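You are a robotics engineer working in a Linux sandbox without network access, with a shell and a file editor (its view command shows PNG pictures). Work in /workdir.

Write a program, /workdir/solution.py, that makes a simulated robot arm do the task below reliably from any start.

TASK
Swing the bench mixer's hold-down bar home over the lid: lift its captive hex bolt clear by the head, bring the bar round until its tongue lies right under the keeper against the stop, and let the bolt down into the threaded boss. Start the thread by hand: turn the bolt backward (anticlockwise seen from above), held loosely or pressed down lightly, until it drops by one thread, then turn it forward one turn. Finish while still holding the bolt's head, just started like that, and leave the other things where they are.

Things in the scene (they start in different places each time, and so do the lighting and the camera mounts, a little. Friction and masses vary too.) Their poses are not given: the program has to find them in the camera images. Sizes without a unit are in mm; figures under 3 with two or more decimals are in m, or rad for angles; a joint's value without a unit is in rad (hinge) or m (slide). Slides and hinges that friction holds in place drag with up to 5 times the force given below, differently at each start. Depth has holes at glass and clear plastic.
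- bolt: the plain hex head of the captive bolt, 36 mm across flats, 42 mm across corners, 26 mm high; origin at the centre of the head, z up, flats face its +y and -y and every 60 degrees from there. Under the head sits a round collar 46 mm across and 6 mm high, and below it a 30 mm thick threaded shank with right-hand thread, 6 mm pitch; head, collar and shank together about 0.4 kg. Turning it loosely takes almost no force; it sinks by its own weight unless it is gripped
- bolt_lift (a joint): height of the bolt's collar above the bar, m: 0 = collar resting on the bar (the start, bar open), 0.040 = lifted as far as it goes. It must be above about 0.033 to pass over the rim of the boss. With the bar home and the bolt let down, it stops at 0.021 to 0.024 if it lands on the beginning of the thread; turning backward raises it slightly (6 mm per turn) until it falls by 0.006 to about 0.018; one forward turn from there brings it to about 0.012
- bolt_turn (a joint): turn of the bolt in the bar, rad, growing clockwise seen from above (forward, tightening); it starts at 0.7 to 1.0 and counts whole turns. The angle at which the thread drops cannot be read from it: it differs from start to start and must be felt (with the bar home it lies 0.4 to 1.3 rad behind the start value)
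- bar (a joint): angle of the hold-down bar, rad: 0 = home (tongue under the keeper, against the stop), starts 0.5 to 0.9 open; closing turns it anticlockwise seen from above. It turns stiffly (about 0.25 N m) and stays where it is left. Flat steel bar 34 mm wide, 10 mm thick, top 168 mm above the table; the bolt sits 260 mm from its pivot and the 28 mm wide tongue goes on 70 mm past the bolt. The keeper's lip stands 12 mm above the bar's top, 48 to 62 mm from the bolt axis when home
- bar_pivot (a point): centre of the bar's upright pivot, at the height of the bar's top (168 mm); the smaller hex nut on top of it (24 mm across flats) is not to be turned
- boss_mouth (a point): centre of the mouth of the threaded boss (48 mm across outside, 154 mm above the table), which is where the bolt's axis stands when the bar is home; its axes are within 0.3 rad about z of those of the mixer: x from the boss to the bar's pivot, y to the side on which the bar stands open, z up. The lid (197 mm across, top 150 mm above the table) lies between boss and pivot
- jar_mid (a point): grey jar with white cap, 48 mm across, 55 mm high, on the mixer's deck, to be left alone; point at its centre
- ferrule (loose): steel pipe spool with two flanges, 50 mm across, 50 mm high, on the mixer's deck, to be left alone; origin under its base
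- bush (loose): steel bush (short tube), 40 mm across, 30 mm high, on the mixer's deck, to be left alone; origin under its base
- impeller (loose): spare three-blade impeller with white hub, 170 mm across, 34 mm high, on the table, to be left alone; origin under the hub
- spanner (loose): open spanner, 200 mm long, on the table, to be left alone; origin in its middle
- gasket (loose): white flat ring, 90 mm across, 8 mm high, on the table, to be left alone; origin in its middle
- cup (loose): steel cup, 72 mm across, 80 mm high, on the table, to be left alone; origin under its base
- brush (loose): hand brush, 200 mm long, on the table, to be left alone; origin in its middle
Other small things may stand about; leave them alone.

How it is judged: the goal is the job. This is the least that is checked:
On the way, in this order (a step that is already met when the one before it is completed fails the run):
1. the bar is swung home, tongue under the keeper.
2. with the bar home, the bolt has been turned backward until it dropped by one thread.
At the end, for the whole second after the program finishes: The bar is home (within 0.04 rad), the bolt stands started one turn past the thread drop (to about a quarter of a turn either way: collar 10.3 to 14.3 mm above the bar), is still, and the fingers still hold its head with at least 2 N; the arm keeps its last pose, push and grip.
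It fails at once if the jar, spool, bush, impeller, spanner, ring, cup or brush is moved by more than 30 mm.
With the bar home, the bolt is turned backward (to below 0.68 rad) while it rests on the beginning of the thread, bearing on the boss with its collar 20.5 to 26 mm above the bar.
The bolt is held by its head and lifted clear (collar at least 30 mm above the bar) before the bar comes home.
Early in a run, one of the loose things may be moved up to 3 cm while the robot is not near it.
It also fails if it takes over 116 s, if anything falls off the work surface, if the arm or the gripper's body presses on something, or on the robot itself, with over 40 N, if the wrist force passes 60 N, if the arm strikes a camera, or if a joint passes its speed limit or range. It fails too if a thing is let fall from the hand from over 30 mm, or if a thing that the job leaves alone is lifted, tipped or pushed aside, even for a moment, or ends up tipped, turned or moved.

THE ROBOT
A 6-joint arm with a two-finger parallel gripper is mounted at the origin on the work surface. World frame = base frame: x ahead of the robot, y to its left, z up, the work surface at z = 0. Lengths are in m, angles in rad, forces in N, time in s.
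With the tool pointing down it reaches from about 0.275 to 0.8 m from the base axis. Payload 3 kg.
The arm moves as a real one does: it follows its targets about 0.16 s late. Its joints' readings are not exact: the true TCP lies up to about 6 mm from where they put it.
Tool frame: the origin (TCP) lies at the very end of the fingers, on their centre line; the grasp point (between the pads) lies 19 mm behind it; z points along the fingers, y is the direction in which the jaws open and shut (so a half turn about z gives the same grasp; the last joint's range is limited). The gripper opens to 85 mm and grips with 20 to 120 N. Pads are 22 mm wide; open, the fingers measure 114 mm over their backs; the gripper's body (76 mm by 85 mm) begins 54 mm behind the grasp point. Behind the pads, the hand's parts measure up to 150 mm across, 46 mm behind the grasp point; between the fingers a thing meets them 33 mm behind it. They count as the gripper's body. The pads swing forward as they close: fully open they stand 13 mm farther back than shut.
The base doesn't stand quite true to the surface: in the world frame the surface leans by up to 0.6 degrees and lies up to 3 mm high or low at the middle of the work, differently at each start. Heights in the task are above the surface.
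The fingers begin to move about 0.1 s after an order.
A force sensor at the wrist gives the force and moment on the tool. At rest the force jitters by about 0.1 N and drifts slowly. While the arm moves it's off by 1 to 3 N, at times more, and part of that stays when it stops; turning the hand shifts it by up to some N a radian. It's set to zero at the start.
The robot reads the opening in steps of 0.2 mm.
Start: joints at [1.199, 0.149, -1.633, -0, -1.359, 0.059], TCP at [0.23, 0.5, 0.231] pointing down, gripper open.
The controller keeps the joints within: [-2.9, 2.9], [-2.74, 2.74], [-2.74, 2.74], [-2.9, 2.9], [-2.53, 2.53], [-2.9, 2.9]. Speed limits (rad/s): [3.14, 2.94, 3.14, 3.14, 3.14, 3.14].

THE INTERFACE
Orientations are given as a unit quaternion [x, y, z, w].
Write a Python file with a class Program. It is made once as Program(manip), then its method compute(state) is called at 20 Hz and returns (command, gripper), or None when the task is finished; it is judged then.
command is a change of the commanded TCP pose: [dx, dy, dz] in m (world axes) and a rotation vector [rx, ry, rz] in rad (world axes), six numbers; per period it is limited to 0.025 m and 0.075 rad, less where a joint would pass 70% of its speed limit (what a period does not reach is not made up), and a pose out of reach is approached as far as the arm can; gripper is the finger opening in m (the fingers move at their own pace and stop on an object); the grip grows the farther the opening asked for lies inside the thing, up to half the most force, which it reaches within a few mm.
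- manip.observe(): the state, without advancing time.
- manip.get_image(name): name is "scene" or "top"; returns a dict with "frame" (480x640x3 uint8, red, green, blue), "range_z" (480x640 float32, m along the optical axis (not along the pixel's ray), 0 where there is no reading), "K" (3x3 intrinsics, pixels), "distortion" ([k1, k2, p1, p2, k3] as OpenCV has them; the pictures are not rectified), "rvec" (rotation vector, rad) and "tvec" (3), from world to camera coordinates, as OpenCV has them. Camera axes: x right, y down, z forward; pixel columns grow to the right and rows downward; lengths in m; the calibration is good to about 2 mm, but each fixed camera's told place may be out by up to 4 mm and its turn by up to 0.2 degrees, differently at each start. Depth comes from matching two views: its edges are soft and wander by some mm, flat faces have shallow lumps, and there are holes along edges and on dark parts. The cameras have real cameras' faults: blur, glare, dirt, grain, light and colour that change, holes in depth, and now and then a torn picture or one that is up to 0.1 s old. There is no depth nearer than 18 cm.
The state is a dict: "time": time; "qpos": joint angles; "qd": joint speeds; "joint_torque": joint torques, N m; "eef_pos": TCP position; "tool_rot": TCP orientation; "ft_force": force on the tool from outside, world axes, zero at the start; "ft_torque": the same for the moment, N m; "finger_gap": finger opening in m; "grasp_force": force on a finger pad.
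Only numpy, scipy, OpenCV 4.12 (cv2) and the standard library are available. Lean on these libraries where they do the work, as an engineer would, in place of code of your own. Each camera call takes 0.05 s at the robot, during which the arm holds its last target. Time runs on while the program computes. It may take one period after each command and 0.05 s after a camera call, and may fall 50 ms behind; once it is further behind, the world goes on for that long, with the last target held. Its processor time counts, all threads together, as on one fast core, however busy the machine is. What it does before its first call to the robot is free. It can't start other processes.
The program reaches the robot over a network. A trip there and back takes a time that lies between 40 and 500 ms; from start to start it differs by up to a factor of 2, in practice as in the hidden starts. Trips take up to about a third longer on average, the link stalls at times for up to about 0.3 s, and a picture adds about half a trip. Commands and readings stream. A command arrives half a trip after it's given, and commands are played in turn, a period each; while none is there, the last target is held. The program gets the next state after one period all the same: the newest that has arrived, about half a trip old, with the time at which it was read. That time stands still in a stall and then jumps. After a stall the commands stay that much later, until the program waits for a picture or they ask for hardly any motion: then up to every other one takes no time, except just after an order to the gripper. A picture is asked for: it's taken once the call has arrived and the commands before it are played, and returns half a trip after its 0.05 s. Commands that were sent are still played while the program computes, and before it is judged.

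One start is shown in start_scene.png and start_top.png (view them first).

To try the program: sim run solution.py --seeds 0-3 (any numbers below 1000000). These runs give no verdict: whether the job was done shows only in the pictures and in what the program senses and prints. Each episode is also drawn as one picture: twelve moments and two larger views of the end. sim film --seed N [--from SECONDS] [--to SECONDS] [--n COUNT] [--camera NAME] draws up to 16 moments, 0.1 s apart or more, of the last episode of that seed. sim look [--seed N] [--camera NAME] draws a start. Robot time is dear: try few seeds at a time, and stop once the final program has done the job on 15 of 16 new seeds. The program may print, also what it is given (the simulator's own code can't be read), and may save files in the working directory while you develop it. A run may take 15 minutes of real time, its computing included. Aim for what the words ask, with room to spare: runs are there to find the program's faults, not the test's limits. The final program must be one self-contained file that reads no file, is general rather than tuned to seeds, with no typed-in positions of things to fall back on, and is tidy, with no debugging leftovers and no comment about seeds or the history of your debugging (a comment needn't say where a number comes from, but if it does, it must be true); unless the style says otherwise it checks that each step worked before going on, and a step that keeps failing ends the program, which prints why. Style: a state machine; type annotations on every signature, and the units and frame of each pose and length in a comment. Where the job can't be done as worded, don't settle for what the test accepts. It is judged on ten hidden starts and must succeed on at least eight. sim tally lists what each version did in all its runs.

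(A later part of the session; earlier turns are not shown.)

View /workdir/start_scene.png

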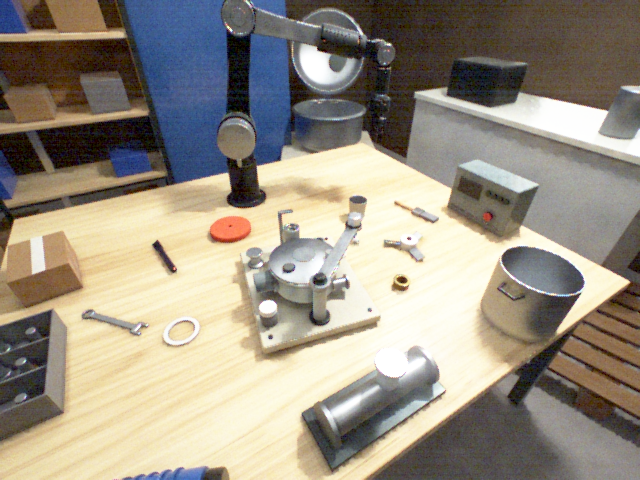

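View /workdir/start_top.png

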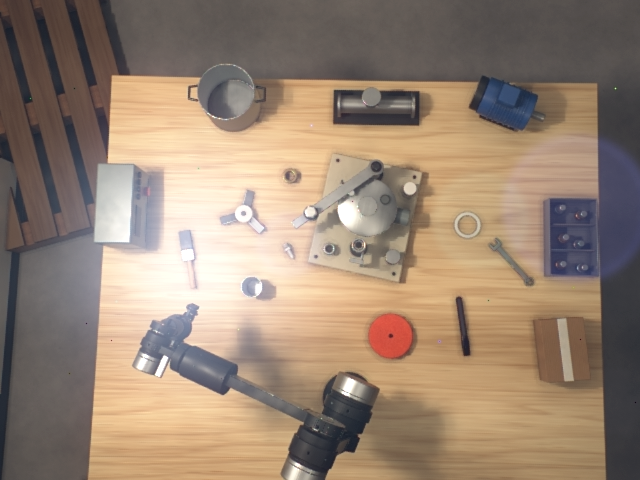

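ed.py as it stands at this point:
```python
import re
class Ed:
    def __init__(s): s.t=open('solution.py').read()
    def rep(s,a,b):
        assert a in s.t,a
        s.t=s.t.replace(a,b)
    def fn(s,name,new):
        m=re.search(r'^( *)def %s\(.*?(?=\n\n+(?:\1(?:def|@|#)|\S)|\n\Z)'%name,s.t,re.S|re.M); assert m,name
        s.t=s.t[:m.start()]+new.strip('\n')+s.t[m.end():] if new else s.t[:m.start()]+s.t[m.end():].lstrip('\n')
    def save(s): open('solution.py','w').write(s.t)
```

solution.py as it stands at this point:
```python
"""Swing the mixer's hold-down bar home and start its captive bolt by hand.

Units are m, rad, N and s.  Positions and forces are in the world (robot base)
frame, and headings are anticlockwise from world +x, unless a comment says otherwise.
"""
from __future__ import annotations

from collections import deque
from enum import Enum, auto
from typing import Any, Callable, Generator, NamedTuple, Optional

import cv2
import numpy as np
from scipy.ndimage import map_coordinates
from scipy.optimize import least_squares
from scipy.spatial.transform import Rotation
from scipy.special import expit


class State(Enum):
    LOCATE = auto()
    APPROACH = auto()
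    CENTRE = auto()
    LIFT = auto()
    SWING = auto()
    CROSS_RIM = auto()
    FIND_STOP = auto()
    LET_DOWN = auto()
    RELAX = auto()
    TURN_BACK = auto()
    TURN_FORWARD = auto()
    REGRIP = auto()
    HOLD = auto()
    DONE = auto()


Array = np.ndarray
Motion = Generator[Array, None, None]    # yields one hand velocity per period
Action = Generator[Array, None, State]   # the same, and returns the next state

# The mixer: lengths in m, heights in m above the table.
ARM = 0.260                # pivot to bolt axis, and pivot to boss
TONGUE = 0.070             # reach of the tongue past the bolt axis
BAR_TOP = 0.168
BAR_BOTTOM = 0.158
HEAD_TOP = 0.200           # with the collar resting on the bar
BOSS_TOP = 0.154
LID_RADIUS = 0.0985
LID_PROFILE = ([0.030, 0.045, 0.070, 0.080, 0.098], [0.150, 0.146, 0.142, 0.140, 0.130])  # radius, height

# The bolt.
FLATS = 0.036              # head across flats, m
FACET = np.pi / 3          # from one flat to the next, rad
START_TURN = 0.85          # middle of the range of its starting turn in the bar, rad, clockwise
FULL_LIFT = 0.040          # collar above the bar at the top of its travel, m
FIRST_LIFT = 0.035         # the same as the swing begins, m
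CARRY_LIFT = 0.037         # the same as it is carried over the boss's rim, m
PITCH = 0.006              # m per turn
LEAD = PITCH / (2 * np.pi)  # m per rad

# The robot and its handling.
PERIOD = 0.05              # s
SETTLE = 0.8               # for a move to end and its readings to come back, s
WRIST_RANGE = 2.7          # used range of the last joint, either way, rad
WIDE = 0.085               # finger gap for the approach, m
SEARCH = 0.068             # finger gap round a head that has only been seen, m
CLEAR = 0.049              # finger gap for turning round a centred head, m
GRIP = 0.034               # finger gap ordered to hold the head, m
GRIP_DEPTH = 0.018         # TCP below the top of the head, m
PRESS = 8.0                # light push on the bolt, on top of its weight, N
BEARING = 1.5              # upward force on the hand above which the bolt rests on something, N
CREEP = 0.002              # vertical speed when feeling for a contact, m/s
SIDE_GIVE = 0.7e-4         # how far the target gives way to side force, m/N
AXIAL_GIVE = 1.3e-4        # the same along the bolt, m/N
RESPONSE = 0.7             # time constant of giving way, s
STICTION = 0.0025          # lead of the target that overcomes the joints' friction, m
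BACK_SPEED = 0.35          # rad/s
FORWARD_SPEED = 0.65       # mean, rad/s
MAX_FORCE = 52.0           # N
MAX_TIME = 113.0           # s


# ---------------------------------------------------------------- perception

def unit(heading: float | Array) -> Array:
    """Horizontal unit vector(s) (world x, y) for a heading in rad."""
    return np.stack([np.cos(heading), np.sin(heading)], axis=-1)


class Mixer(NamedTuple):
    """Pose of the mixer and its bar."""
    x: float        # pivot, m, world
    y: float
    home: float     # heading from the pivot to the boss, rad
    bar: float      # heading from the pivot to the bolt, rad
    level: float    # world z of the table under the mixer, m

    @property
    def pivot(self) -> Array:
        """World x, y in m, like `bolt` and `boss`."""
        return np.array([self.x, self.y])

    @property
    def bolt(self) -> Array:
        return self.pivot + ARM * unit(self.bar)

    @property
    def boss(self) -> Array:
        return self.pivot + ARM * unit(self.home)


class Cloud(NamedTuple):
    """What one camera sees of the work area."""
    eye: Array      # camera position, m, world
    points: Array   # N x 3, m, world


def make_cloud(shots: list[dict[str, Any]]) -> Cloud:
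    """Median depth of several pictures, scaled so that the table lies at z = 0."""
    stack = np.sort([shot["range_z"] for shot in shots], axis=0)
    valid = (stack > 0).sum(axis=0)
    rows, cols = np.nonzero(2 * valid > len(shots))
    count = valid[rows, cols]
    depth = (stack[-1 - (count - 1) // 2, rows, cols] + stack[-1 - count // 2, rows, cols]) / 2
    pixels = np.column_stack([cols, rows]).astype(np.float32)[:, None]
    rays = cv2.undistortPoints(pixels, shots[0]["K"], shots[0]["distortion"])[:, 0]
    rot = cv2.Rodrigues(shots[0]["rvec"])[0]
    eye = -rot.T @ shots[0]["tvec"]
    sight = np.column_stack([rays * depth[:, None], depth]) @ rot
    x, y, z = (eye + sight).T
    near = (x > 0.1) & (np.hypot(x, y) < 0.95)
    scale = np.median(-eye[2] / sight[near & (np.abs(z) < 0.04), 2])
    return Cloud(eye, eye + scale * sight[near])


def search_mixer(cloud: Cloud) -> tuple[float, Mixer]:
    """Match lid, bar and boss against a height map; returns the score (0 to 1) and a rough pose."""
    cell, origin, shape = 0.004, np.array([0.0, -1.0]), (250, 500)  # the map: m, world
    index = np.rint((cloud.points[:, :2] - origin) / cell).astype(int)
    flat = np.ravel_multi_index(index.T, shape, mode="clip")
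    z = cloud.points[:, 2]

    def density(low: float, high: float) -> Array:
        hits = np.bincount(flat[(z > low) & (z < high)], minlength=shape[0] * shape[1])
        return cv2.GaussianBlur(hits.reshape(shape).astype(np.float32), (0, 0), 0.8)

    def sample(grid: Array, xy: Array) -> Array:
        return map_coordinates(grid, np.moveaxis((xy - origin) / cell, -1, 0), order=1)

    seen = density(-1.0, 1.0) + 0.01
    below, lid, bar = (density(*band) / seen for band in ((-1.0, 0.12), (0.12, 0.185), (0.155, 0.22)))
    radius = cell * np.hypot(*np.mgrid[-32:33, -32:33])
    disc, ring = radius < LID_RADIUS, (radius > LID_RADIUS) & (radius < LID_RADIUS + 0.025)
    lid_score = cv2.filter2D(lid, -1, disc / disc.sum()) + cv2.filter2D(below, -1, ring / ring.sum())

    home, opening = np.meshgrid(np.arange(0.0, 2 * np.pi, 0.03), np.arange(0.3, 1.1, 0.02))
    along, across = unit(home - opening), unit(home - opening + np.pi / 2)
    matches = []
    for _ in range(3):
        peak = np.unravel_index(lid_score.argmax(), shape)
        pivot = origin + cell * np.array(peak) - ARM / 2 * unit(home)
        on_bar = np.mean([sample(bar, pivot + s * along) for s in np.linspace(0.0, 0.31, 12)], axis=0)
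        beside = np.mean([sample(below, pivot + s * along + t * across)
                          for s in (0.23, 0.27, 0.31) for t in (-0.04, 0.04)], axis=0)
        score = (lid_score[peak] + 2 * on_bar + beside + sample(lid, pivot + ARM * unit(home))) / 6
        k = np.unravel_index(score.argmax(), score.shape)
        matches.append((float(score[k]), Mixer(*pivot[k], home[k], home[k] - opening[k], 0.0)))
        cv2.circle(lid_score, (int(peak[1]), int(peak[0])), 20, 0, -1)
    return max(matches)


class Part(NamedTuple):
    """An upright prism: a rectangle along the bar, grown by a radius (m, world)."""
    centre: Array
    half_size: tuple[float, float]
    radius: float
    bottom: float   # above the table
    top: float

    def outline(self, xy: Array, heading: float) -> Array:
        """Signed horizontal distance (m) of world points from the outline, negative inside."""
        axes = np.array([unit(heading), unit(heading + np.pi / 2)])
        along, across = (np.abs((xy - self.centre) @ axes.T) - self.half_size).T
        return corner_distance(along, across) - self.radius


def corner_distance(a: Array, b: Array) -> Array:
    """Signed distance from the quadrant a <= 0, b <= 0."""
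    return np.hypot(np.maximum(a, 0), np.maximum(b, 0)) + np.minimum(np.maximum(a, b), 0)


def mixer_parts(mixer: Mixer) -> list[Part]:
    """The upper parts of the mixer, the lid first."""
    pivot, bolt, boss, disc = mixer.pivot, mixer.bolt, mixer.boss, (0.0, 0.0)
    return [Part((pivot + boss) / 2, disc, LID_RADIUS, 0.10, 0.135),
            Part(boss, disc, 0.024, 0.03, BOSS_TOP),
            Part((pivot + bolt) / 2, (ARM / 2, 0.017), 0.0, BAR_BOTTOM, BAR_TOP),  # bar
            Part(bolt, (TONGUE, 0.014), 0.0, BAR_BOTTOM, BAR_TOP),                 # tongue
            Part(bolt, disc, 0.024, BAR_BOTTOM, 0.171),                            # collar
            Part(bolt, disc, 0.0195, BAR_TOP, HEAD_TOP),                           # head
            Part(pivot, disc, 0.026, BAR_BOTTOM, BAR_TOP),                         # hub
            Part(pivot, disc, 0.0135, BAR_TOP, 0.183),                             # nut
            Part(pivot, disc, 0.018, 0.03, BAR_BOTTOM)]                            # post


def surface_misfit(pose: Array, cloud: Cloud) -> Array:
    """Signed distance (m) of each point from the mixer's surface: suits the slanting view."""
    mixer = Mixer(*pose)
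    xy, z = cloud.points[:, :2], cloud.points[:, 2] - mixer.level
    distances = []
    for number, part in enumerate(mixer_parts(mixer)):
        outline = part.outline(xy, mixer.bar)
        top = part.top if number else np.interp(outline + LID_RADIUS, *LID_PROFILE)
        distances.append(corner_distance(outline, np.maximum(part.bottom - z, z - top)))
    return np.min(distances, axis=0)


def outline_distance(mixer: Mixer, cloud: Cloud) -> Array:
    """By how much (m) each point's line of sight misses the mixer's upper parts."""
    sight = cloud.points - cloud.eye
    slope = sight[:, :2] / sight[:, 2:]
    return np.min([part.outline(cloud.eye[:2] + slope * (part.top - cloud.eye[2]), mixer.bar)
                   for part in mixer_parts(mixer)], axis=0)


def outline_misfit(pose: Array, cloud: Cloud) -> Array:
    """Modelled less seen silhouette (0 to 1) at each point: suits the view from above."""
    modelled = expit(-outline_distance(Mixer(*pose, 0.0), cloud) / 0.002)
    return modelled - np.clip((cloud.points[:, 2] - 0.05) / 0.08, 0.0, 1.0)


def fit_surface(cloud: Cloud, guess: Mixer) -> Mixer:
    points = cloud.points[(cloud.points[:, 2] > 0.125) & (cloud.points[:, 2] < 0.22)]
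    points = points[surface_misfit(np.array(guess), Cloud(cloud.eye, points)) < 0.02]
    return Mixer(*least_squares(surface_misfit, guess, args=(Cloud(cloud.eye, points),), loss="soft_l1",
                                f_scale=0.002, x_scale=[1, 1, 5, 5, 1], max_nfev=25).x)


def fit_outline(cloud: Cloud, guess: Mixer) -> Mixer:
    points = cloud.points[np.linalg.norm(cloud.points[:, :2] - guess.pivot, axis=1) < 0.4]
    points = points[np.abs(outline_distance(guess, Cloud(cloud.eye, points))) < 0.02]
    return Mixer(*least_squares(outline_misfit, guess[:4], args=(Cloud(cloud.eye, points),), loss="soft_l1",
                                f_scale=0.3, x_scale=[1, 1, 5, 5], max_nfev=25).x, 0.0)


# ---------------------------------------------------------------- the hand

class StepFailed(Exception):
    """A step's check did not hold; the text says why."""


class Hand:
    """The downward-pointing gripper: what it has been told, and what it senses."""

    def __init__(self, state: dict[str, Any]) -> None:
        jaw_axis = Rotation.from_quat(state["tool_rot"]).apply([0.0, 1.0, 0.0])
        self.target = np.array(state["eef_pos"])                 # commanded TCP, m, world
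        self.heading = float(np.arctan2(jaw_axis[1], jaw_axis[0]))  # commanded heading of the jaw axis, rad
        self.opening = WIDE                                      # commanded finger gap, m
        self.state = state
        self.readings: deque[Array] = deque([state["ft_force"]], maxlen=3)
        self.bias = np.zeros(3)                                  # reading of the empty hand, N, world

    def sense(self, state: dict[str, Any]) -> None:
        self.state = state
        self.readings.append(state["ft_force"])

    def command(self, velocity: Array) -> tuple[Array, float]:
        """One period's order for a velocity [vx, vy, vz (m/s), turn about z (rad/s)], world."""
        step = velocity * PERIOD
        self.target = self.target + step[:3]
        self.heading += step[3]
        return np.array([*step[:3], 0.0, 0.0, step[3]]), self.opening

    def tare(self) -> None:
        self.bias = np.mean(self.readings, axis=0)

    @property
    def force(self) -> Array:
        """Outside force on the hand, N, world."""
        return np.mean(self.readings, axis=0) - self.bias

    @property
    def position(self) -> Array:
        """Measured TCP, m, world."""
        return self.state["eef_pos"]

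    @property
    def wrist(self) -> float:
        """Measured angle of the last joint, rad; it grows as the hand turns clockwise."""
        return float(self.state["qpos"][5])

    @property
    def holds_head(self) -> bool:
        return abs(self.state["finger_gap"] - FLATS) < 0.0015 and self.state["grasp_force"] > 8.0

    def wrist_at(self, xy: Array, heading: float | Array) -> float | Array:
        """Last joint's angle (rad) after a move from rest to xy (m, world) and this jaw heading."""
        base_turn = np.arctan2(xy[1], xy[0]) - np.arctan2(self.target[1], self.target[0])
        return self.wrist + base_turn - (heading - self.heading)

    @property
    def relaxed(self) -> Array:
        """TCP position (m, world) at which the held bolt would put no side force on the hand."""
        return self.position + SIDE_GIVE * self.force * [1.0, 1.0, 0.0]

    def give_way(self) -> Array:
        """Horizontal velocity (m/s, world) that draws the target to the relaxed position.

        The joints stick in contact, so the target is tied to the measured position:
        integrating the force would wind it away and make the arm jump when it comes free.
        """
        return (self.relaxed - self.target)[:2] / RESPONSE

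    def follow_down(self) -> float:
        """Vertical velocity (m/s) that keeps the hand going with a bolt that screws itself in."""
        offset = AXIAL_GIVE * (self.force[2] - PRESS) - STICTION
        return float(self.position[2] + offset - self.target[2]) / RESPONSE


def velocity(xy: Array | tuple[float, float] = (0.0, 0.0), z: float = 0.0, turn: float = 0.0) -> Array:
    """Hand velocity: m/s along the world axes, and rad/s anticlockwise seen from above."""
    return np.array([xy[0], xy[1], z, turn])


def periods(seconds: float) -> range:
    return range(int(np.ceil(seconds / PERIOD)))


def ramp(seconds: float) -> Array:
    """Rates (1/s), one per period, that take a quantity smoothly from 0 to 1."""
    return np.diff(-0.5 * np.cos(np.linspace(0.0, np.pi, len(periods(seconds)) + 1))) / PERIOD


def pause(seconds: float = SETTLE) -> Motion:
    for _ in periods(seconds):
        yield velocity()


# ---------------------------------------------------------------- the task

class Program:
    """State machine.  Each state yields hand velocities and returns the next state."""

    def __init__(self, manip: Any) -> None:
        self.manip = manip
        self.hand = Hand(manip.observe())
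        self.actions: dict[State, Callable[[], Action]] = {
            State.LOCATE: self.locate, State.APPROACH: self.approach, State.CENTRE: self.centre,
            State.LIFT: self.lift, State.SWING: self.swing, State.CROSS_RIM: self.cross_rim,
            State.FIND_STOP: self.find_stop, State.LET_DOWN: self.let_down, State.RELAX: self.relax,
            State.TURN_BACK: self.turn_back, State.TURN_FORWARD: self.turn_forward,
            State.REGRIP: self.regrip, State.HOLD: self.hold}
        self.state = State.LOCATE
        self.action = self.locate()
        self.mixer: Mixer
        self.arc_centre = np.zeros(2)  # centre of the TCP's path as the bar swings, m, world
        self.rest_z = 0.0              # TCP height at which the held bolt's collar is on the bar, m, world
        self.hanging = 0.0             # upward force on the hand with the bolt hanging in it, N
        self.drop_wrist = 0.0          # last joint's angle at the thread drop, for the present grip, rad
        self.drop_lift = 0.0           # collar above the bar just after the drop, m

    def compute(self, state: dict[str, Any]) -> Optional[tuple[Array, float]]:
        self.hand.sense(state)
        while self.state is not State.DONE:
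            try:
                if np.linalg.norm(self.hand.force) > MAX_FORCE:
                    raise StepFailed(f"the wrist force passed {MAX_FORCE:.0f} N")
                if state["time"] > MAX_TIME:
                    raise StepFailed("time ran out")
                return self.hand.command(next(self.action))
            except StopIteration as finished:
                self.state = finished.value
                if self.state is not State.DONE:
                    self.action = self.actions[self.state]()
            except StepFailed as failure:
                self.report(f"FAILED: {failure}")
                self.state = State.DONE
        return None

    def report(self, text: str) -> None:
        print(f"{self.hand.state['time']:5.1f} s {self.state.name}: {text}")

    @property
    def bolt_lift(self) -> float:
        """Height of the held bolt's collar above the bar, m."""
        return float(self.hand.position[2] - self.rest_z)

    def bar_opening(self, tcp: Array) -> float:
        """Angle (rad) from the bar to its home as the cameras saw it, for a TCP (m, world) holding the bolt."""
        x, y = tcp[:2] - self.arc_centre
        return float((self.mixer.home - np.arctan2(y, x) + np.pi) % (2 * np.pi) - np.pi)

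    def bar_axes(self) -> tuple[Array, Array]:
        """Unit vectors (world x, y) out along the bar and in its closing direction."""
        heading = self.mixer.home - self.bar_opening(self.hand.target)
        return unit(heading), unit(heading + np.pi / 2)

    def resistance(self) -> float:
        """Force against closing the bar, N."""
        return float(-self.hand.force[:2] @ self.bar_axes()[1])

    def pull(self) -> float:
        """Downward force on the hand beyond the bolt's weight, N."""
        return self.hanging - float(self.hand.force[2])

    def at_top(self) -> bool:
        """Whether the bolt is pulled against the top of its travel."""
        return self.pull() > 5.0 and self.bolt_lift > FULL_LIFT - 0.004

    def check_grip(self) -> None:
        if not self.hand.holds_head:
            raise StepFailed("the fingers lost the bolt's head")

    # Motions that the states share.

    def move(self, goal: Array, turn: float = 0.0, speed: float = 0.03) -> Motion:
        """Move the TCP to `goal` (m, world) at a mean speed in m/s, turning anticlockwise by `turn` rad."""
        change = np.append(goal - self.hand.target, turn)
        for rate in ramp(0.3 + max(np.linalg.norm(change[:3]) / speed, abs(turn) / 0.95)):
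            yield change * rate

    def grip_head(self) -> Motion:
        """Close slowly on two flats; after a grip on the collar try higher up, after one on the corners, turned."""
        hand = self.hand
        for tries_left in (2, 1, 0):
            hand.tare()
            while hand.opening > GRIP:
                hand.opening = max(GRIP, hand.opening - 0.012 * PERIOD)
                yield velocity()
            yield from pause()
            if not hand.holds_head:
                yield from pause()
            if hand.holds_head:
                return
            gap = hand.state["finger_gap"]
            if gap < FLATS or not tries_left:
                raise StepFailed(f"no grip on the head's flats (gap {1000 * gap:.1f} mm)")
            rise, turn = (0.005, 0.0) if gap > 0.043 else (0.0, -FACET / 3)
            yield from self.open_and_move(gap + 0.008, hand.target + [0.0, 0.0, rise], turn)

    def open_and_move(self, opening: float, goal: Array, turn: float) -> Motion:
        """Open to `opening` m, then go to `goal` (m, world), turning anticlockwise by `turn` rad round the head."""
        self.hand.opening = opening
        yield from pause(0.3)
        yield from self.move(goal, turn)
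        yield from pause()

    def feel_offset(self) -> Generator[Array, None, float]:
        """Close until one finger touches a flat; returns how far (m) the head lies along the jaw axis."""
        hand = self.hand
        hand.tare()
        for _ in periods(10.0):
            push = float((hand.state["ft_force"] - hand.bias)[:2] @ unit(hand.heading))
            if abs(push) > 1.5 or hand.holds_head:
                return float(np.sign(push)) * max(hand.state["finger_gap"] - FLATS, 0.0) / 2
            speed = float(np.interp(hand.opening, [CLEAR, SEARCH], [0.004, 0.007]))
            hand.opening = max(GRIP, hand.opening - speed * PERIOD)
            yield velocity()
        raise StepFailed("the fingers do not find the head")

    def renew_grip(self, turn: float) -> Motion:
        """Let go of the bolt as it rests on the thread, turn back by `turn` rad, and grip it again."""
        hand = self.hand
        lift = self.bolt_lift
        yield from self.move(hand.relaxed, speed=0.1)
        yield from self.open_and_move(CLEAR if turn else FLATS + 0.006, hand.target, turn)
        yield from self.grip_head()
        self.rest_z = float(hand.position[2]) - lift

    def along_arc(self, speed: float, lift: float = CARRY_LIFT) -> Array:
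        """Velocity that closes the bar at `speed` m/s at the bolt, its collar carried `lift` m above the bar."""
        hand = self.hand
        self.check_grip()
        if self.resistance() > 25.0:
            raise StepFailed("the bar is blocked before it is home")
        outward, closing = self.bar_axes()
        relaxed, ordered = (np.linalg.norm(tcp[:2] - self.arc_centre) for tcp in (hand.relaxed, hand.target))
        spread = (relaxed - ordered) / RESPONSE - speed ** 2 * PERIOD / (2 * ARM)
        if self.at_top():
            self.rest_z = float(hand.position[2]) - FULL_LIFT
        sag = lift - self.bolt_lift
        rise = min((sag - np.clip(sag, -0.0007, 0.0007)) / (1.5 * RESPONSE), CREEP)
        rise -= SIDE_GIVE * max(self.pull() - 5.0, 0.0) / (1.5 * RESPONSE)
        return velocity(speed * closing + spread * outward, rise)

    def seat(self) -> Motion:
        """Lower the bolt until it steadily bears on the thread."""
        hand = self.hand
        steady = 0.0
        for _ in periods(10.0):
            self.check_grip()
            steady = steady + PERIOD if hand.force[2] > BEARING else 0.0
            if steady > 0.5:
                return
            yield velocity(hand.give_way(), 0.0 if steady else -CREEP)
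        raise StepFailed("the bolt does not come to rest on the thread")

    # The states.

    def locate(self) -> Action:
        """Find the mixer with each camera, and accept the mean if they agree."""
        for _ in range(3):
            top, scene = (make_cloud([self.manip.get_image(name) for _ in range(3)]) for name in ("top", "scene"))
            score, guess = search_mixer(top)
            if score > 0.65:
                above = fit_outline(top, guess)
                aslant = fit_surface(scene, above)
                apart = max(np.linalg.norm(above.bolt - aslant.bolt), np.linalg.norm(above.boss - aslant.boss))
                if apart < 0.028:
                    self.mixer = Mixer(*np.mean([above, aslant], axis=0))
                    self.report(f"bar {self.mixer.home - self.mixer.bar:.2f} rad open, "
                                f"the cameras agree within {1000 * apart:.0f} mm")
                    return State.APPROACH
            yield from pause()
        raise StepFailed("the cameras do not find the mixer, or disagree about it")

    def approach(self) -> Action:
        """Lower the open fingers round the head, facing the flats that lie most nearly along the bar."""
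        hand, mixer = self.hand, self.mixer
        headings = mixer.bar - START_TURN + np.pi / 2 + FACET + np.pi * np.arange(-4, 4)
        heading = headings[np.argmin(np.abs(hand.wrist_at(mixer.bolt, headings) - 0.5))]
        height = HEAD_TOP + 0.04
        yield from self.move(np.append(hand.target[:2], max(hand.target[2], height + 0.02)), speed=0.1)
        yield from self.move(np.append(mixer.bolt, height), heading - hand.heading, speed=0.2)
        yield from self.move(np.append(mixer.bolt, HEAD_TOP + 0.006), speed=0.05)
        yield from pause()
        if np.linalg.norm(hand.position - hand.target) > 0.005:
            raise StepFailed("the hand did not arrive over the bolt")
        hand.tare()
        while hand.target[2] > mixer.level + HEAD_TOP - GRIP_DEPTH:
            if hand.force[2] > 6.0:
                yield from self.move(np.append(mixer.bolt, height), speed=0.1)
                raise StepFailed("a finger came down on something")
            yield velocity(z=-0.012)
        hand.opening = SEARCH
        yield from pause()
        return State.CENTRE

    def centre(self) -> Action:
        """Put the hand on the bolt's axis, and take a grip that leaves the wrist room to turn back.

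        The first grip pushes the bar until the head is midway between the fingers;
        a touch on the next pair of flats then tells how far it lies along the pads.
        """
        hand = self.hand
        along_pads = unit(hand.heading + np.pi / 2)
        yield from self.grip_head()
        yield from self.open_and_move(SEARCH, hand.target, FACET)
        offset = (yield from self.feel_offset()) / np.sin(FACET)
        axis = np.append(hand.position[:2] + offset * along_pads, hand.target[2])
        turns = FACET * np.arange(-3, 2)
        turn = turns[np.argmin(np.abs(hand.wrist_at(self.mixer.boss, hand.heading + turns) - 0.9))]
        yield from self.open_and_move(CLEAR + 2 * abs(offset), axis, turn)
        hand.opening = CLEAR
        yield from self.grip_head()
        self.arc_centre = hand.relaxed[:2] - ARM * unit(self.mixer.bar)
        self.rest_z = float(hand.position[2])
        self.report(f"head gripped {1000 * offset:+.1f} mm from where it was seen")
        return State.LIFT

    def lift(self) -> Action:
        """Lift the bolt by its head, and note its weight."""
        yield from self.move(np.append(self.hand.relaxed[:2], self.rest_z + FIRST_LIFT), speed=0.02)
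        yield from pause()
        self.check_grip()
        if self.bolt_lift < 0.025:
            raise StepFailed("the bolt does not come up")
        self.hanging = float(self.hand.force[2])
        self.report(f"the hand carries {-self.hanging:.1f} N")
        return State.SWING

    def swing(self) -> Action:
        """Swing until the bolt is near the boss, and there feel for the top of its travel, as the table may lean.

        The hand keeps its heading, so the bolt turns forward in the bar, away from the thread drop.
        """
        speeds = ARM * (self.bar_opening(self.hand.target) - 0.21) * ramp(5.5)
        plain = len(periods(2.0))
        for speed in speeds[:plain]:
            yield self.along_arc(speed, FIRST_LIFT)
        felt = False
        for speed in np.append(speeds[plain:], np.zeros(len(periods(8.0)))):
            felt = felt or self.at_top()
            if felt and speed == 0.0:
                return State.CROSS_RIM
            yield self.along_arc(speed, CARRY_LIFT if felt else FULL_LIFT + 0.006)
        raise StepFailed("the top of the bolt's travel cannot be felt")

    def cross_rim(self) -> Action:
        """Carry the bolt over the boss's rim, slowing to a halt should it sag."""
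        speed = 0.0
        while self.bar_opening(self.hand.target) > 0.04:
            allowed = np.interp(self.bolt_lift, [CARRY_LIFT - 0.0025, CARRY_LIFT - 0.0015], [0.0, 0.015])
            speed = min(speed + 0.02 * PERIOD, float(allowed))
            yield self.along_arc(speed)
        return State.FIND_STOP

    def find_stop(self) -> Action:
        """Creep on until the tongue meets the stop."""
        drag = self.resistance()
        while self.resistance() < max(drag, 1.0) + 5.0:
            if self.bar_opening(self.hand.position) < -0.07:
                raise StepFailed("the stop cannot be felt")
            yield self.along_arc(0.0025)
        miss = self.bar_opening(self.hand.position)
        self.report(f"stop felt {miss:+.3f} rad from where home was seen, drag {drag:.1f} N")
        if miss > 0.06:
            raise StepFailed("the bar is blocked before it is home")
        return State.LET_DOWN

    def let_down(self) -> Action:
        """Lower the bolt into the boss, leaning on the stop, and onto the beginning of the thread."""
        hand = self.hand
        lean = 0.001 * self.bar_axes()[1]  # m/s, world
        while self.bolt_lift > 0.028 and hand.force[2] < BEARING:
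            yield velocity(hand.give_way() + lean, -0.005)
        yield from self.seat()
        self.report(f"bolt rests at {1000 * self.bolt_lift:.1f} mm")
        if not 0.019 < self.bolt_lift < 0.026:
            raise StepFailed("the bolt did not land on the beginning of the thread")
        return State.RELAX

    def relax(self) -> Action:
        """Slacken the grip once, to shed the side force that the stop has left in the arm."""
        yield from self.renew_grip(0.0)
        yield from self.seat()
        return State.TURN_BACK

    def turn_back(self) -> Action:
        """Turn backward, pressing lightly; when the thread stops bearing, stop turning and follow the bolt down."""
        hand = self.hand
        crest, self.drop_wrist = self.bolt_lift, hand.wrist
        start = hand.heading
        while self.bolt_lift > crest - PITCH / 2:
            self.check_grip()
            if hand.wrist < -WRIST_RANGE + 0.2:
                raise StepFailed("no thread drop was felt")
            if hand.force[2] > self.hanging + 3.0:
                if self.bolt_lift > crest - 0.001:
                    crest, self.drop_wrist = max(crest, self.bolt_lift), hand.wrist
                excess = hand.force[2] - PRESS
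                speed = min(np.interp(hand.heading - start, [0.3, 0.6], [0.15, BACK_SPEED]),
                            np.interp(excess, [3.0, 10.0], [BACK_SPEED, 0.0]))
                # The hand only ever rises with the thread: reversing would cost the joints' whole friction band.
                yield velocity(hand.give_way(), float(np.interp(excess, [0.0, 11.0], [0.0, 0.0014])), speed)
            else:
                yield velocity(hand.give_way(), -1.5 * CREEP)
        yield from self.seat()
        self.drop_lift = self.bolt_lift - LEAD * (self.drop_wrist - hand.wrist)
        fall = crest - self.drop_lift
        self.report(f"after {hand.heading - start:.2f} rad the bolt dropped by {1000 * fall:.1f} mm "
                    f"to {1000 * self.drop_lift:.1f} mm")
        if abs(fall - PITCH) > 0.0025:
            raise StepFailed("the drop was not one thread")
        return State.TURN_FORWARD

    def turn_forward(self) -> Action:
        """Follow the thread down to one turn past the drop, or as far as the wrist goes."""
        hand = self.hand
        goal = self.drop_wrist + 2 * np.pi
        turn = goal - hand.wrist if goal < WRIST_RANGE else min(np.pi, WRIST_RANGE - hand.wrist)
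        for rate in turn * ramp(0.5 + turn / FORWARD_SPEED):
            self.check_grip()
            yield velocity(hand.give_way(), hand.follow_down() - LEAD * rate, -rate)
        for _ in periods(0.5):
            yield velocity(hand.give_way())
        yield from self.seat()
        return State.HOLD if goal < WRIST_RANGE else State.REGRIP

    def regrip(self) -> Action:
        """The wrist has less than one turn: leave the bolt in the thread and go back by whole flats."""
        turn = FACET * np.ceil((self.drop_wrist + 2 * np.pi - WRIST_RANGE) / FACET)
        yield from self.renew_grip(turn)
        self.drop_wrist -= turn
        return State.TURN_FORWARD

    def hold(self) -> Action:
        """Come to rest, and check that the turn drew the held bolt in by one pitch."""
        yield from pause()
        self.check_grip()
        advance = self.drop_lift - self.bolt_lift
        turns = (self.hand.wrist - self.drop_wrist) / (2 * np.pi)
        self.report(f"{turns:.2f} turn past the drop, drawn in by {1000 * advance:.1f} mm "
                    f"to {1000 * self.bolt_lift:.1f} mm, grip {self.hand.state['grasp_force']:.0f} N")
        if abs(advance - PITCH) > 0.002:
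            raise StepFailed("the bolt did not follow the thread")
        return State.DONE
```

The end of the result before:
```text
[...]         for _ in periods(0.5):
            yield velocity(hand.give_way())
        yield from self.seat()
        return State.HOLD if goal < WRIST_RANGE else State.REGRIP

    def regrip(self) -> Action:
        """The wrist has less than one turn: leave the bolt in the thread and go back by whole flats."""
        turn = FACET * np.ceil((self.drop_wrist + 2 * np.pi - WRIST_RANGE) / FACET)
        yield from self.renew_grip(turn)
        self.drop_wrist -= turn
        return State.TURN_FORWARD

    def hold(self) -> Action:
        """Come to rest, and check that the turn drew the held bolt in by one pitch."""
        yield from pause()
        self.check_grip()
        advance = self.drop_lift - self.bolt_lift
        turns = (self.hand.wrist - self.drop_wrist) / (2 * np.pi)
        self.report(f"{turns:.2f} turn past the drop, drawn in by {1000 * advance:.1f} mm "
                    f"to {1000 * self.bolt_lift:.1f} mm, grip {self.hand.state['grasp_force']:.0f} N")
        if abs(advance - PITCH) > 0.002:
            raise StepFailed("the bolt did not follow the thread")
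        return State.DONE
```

```bash
cd /workdir; python3 - <<'E'
from ed import *
e=Ed()
e.rep("BEARING = 1.5","BEARING = 1.0")
e.rep("> self.hanging + 3.0","> BEARING")
e.rep("max(drag, 1.0) + 5.0","max(drag, 3.0) + 5.0")
e.rep('''def fit_surface(cloud: Cloud, guess: Mixer) -> Mixer:
''','''def fit_surface(cloud: Cloud, guess: Mixer) -> Mixer:
    """Refine a pose on the points within 0.02 m of the mixer's upper surfaces."""
''')
e.rep('''def fit_outline(cloud: Cloud, guess: Mixer) -> Mixer:
''','''def fit_outline(cloud: Cloud, guess: Mixer) -> Mixer:
    """Refine a pose on the points within 0.02 m of the mixer's silhouette."""
''')
e.rep('''        if self.at_top():
            self.rest_z''','''        if self.at_top():  # every touch of the top renews the height reference
            self.rest_z''')
e.rep("# The hand only ever rises with the thread: reversing would cost the joints' whole friction band.","# While the thread bears the hand only rises: sticking joints answer a reversal late.")
e.rep("height = HEAD_TOP + 0.04\n","height = HEAD_TOP + 0.04  # TCP clear of the mixer, m, world\n")
e.save()
E
python3 -c "import solution" && sim run solution.py --seeds 100-107 | grep -v "LIFT:\|drawn, pic"
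```

```text
seed 100: ran (90.13 s, 0.35 s of it while the program computed)
  peaks (forces smoothed over 0.04 s; joint_speed as a share of its limit): {'wrist_N': 42.43, 'joint_speed': 0.42}
  printed:
      0.0 s LOCATE: bar 0.88 rad open, the cameras agree within 12 mm
     27.4 s CENTRE: head gripped -5.0 mm from where it was seen
     42.8 s FIND_STOP: stop felt +0.009 rad from where home was seen, drag 2.5 N
     48.8 s LET_DOWN: bolt rests at 22.1 mm
     67.5 s TURN_BACK: after 2.09 rad the bolt dropped by 5.9 mm to 18.1 mm
     88.5 s HOLD: 1.00 turn past the drop, drawn in by 6.1 mm to 12.0 mm, grip 51 N
seed 101: ran (94.33 s, 0.24 s of it while the program computed)
  peaks (forces smoothed over 0.04 s; joint_speed as a share of its limit): {'wrist_N': 30.64, 'joint_speed': 0.43}
  printed:
      0.0 s LOCATE: bar 0.68 rad open, the cameras agree within 3 mm
     30.4 s CENTRE: head gripped -2.4 mm from where it was seen
     46.4 s FIND_STOP: stop felt +0.012 rad from where home was seen, drag 2.5 N
     51.6 s LET_DOWN: bolt rests at 22.7 mm
     70.6 s TURN_BACK: after 1.55 rad the bolt dropped by 5.8 mm to 18.4 mm
     92.6 s HOLD: 1.00 turn past the drop, drawn in by 6.0 mm to 12.4 mm, grip 50 N
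seed 102: ran (94.07 s, 0.32 s of it while the program computed)
  peaks (forces smoothed over 0.04 s; joint_speed as a share of its limit): {'wrist_N': 37.71, 'joint_speed': 0.42}
  printed:
      0.0 s LOCATE: bar 0.77 rad open, the cameras agree within 11 mm
     28.1 s CENTRE: head gripped +1.1 mm from where it was seen
     45.6 s FIND_STOP: stop felt -0.007 rad from where home was seen, drag 3.7 N
     51.8 s LET_DOWN: bolt rests at 22.0 mm
     69.4 s TURN_BACK: after 1.85 rad the bolt dropped by 5.8 mm to 18.0 mm
     92.5 s HOLD: 1.00 turn past the drop, drawn in by 6.4 mm to 11.6 mm, grip 54 N
seed 103: ran (96.11 s, 0.3 s of it while the program computed)
  peaks (forces smoothed over 0.04 s; joint_speed as a share of its limit): {'wrist_N': 36.7, 'joint_speed': 0.42}
  printed:
      0.0 s LOCATE: bar 0.69 rad open, the cameras agree within 23 mm
     29.1 s CENTRE: head gripped -2.2 mm from where it was seen
     48.8 s FIND_STOP: stop felt -0.009 rad from where home was seen, drag 3.4 N
     54.7 s LET_DOWN: bolt rests at 22.2 mm
     73.6 s TURN_BACK: after 1.94 rad the bolt dropped by 5.8 mm to 18.3 mm
     94.6 s HOLD: 1.00 turn past the drop, drawn in by 6.5 mm to 11.8 mm, grip 62 N
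seed 104: ran (89.53 s, 0.26 s of it while the program computed)
  peaks (forces smoothed over 0.04 s; joint_speed as a share of its limit): {'wrist_N': 40.14, 'joint_speed': 0.42}
  printed:
      0.0 s LOCATE: bar 0.61 rad open, the cameras agree within 12 mm
     29.6 s CENTRE: head gripped +1.0 mm from where it was seen
     45.2 s FIND_STOP: stop felt +0.010 rad from where home was seen, drag 4.2 N
     51.1 s LET_DOWN: bolt rests at 22.3 mm
     65.8 s TURN_BACK: after 1.71 rad the bolt dropped by 5.8 mm to 17.8 mm
     87.8 s HOLD: 1.00 turn past the drop, drawn in by 4.8 mm to 13.0 mm, grip 52 N
seed 105: ran (93.77 s, 0.27 s of it while the program computed)
  peaks (forces smoothed over 0.04 s; joint_speed as a share of its limit): {'wrist_N': 43.5, 'joint_speed': 0.42}
  printed:
      0.0 s LOCATE: bar 0.73 rad open, the cameras agree within 21 mm
     27.6 s CENTRE: head gripped +4.4 mm from where it was seen
     47.9 s FIND_STOP: stop felt -0.007 rad from where home was seen, drag 4.2 N
     53.4 s LET_DOWN: bolt rests at 22.4 mm
     71.1 s TURN_BACK: after 1.89 rad the bolt dropped by 5.9 mm to 18.0 mm
     92.1 s HOLD: 1.00 turn past the drop, drawn in by 5.8 mm to 12.1 mm, grip 54 N
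seed 106: ran (98.48 s, 0.31 s of it while the program computed)
  peaks (forces smoothed over 0.04 s; joint_speed as a share of its limit): {'wrist_N': 41.9, 'joint_speed': 0.43}
  printed:
      0.0 s LOCATE: bar 0.71 rad open, the cameras agree within 4 mm
     31.2 s CENTRE: head gripped +0.4 mm from where it was seen
     47.9 s FIND_STOP: stop felt +0.007 rad from where home was seen, drag 1.2 N
     53.8 s LET_DOWN: bolt rests at 22.3 mm
     72.6 s TURN_BACK: after 1.65 rad the bolt dropped by 5.7 mm to 17.9 mm
     96.8 s HOLD: 1.00 turn past the drop, drawn in by 5.9 mm to 12.0 mm, grip 54 N
seed 107: ran (94.17 s, 0.25 s of it while the program computed)
  peaks (forces smoothed over 0.04 s; joint_speed as a share of its limit): {'wrist_N': 42.43, 'joint_speed': 0.42}
  printed:
      0.0 s LOCATE: bar 0.76 rad open, the cameras agree within 9 mm
     28.1 s CENTRE: head gripped -7.0 mm from where it was seen
     44.8 s FIND_STOP: stop felt +0.017 rad from where home was seen, drag 3.3 N
     50.9 s LET_DOWN: bolt rests at 22.2 mm
     71.4 s TURN_BACK: after 2.15 rad the bolt dropped by 5.8 mm to 18.2 mm
     92.5 s HOLD: 1.00 turn past the drop, drawn in by 6.1 mm to 12.1 mm, grip 52 N
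8 run
```

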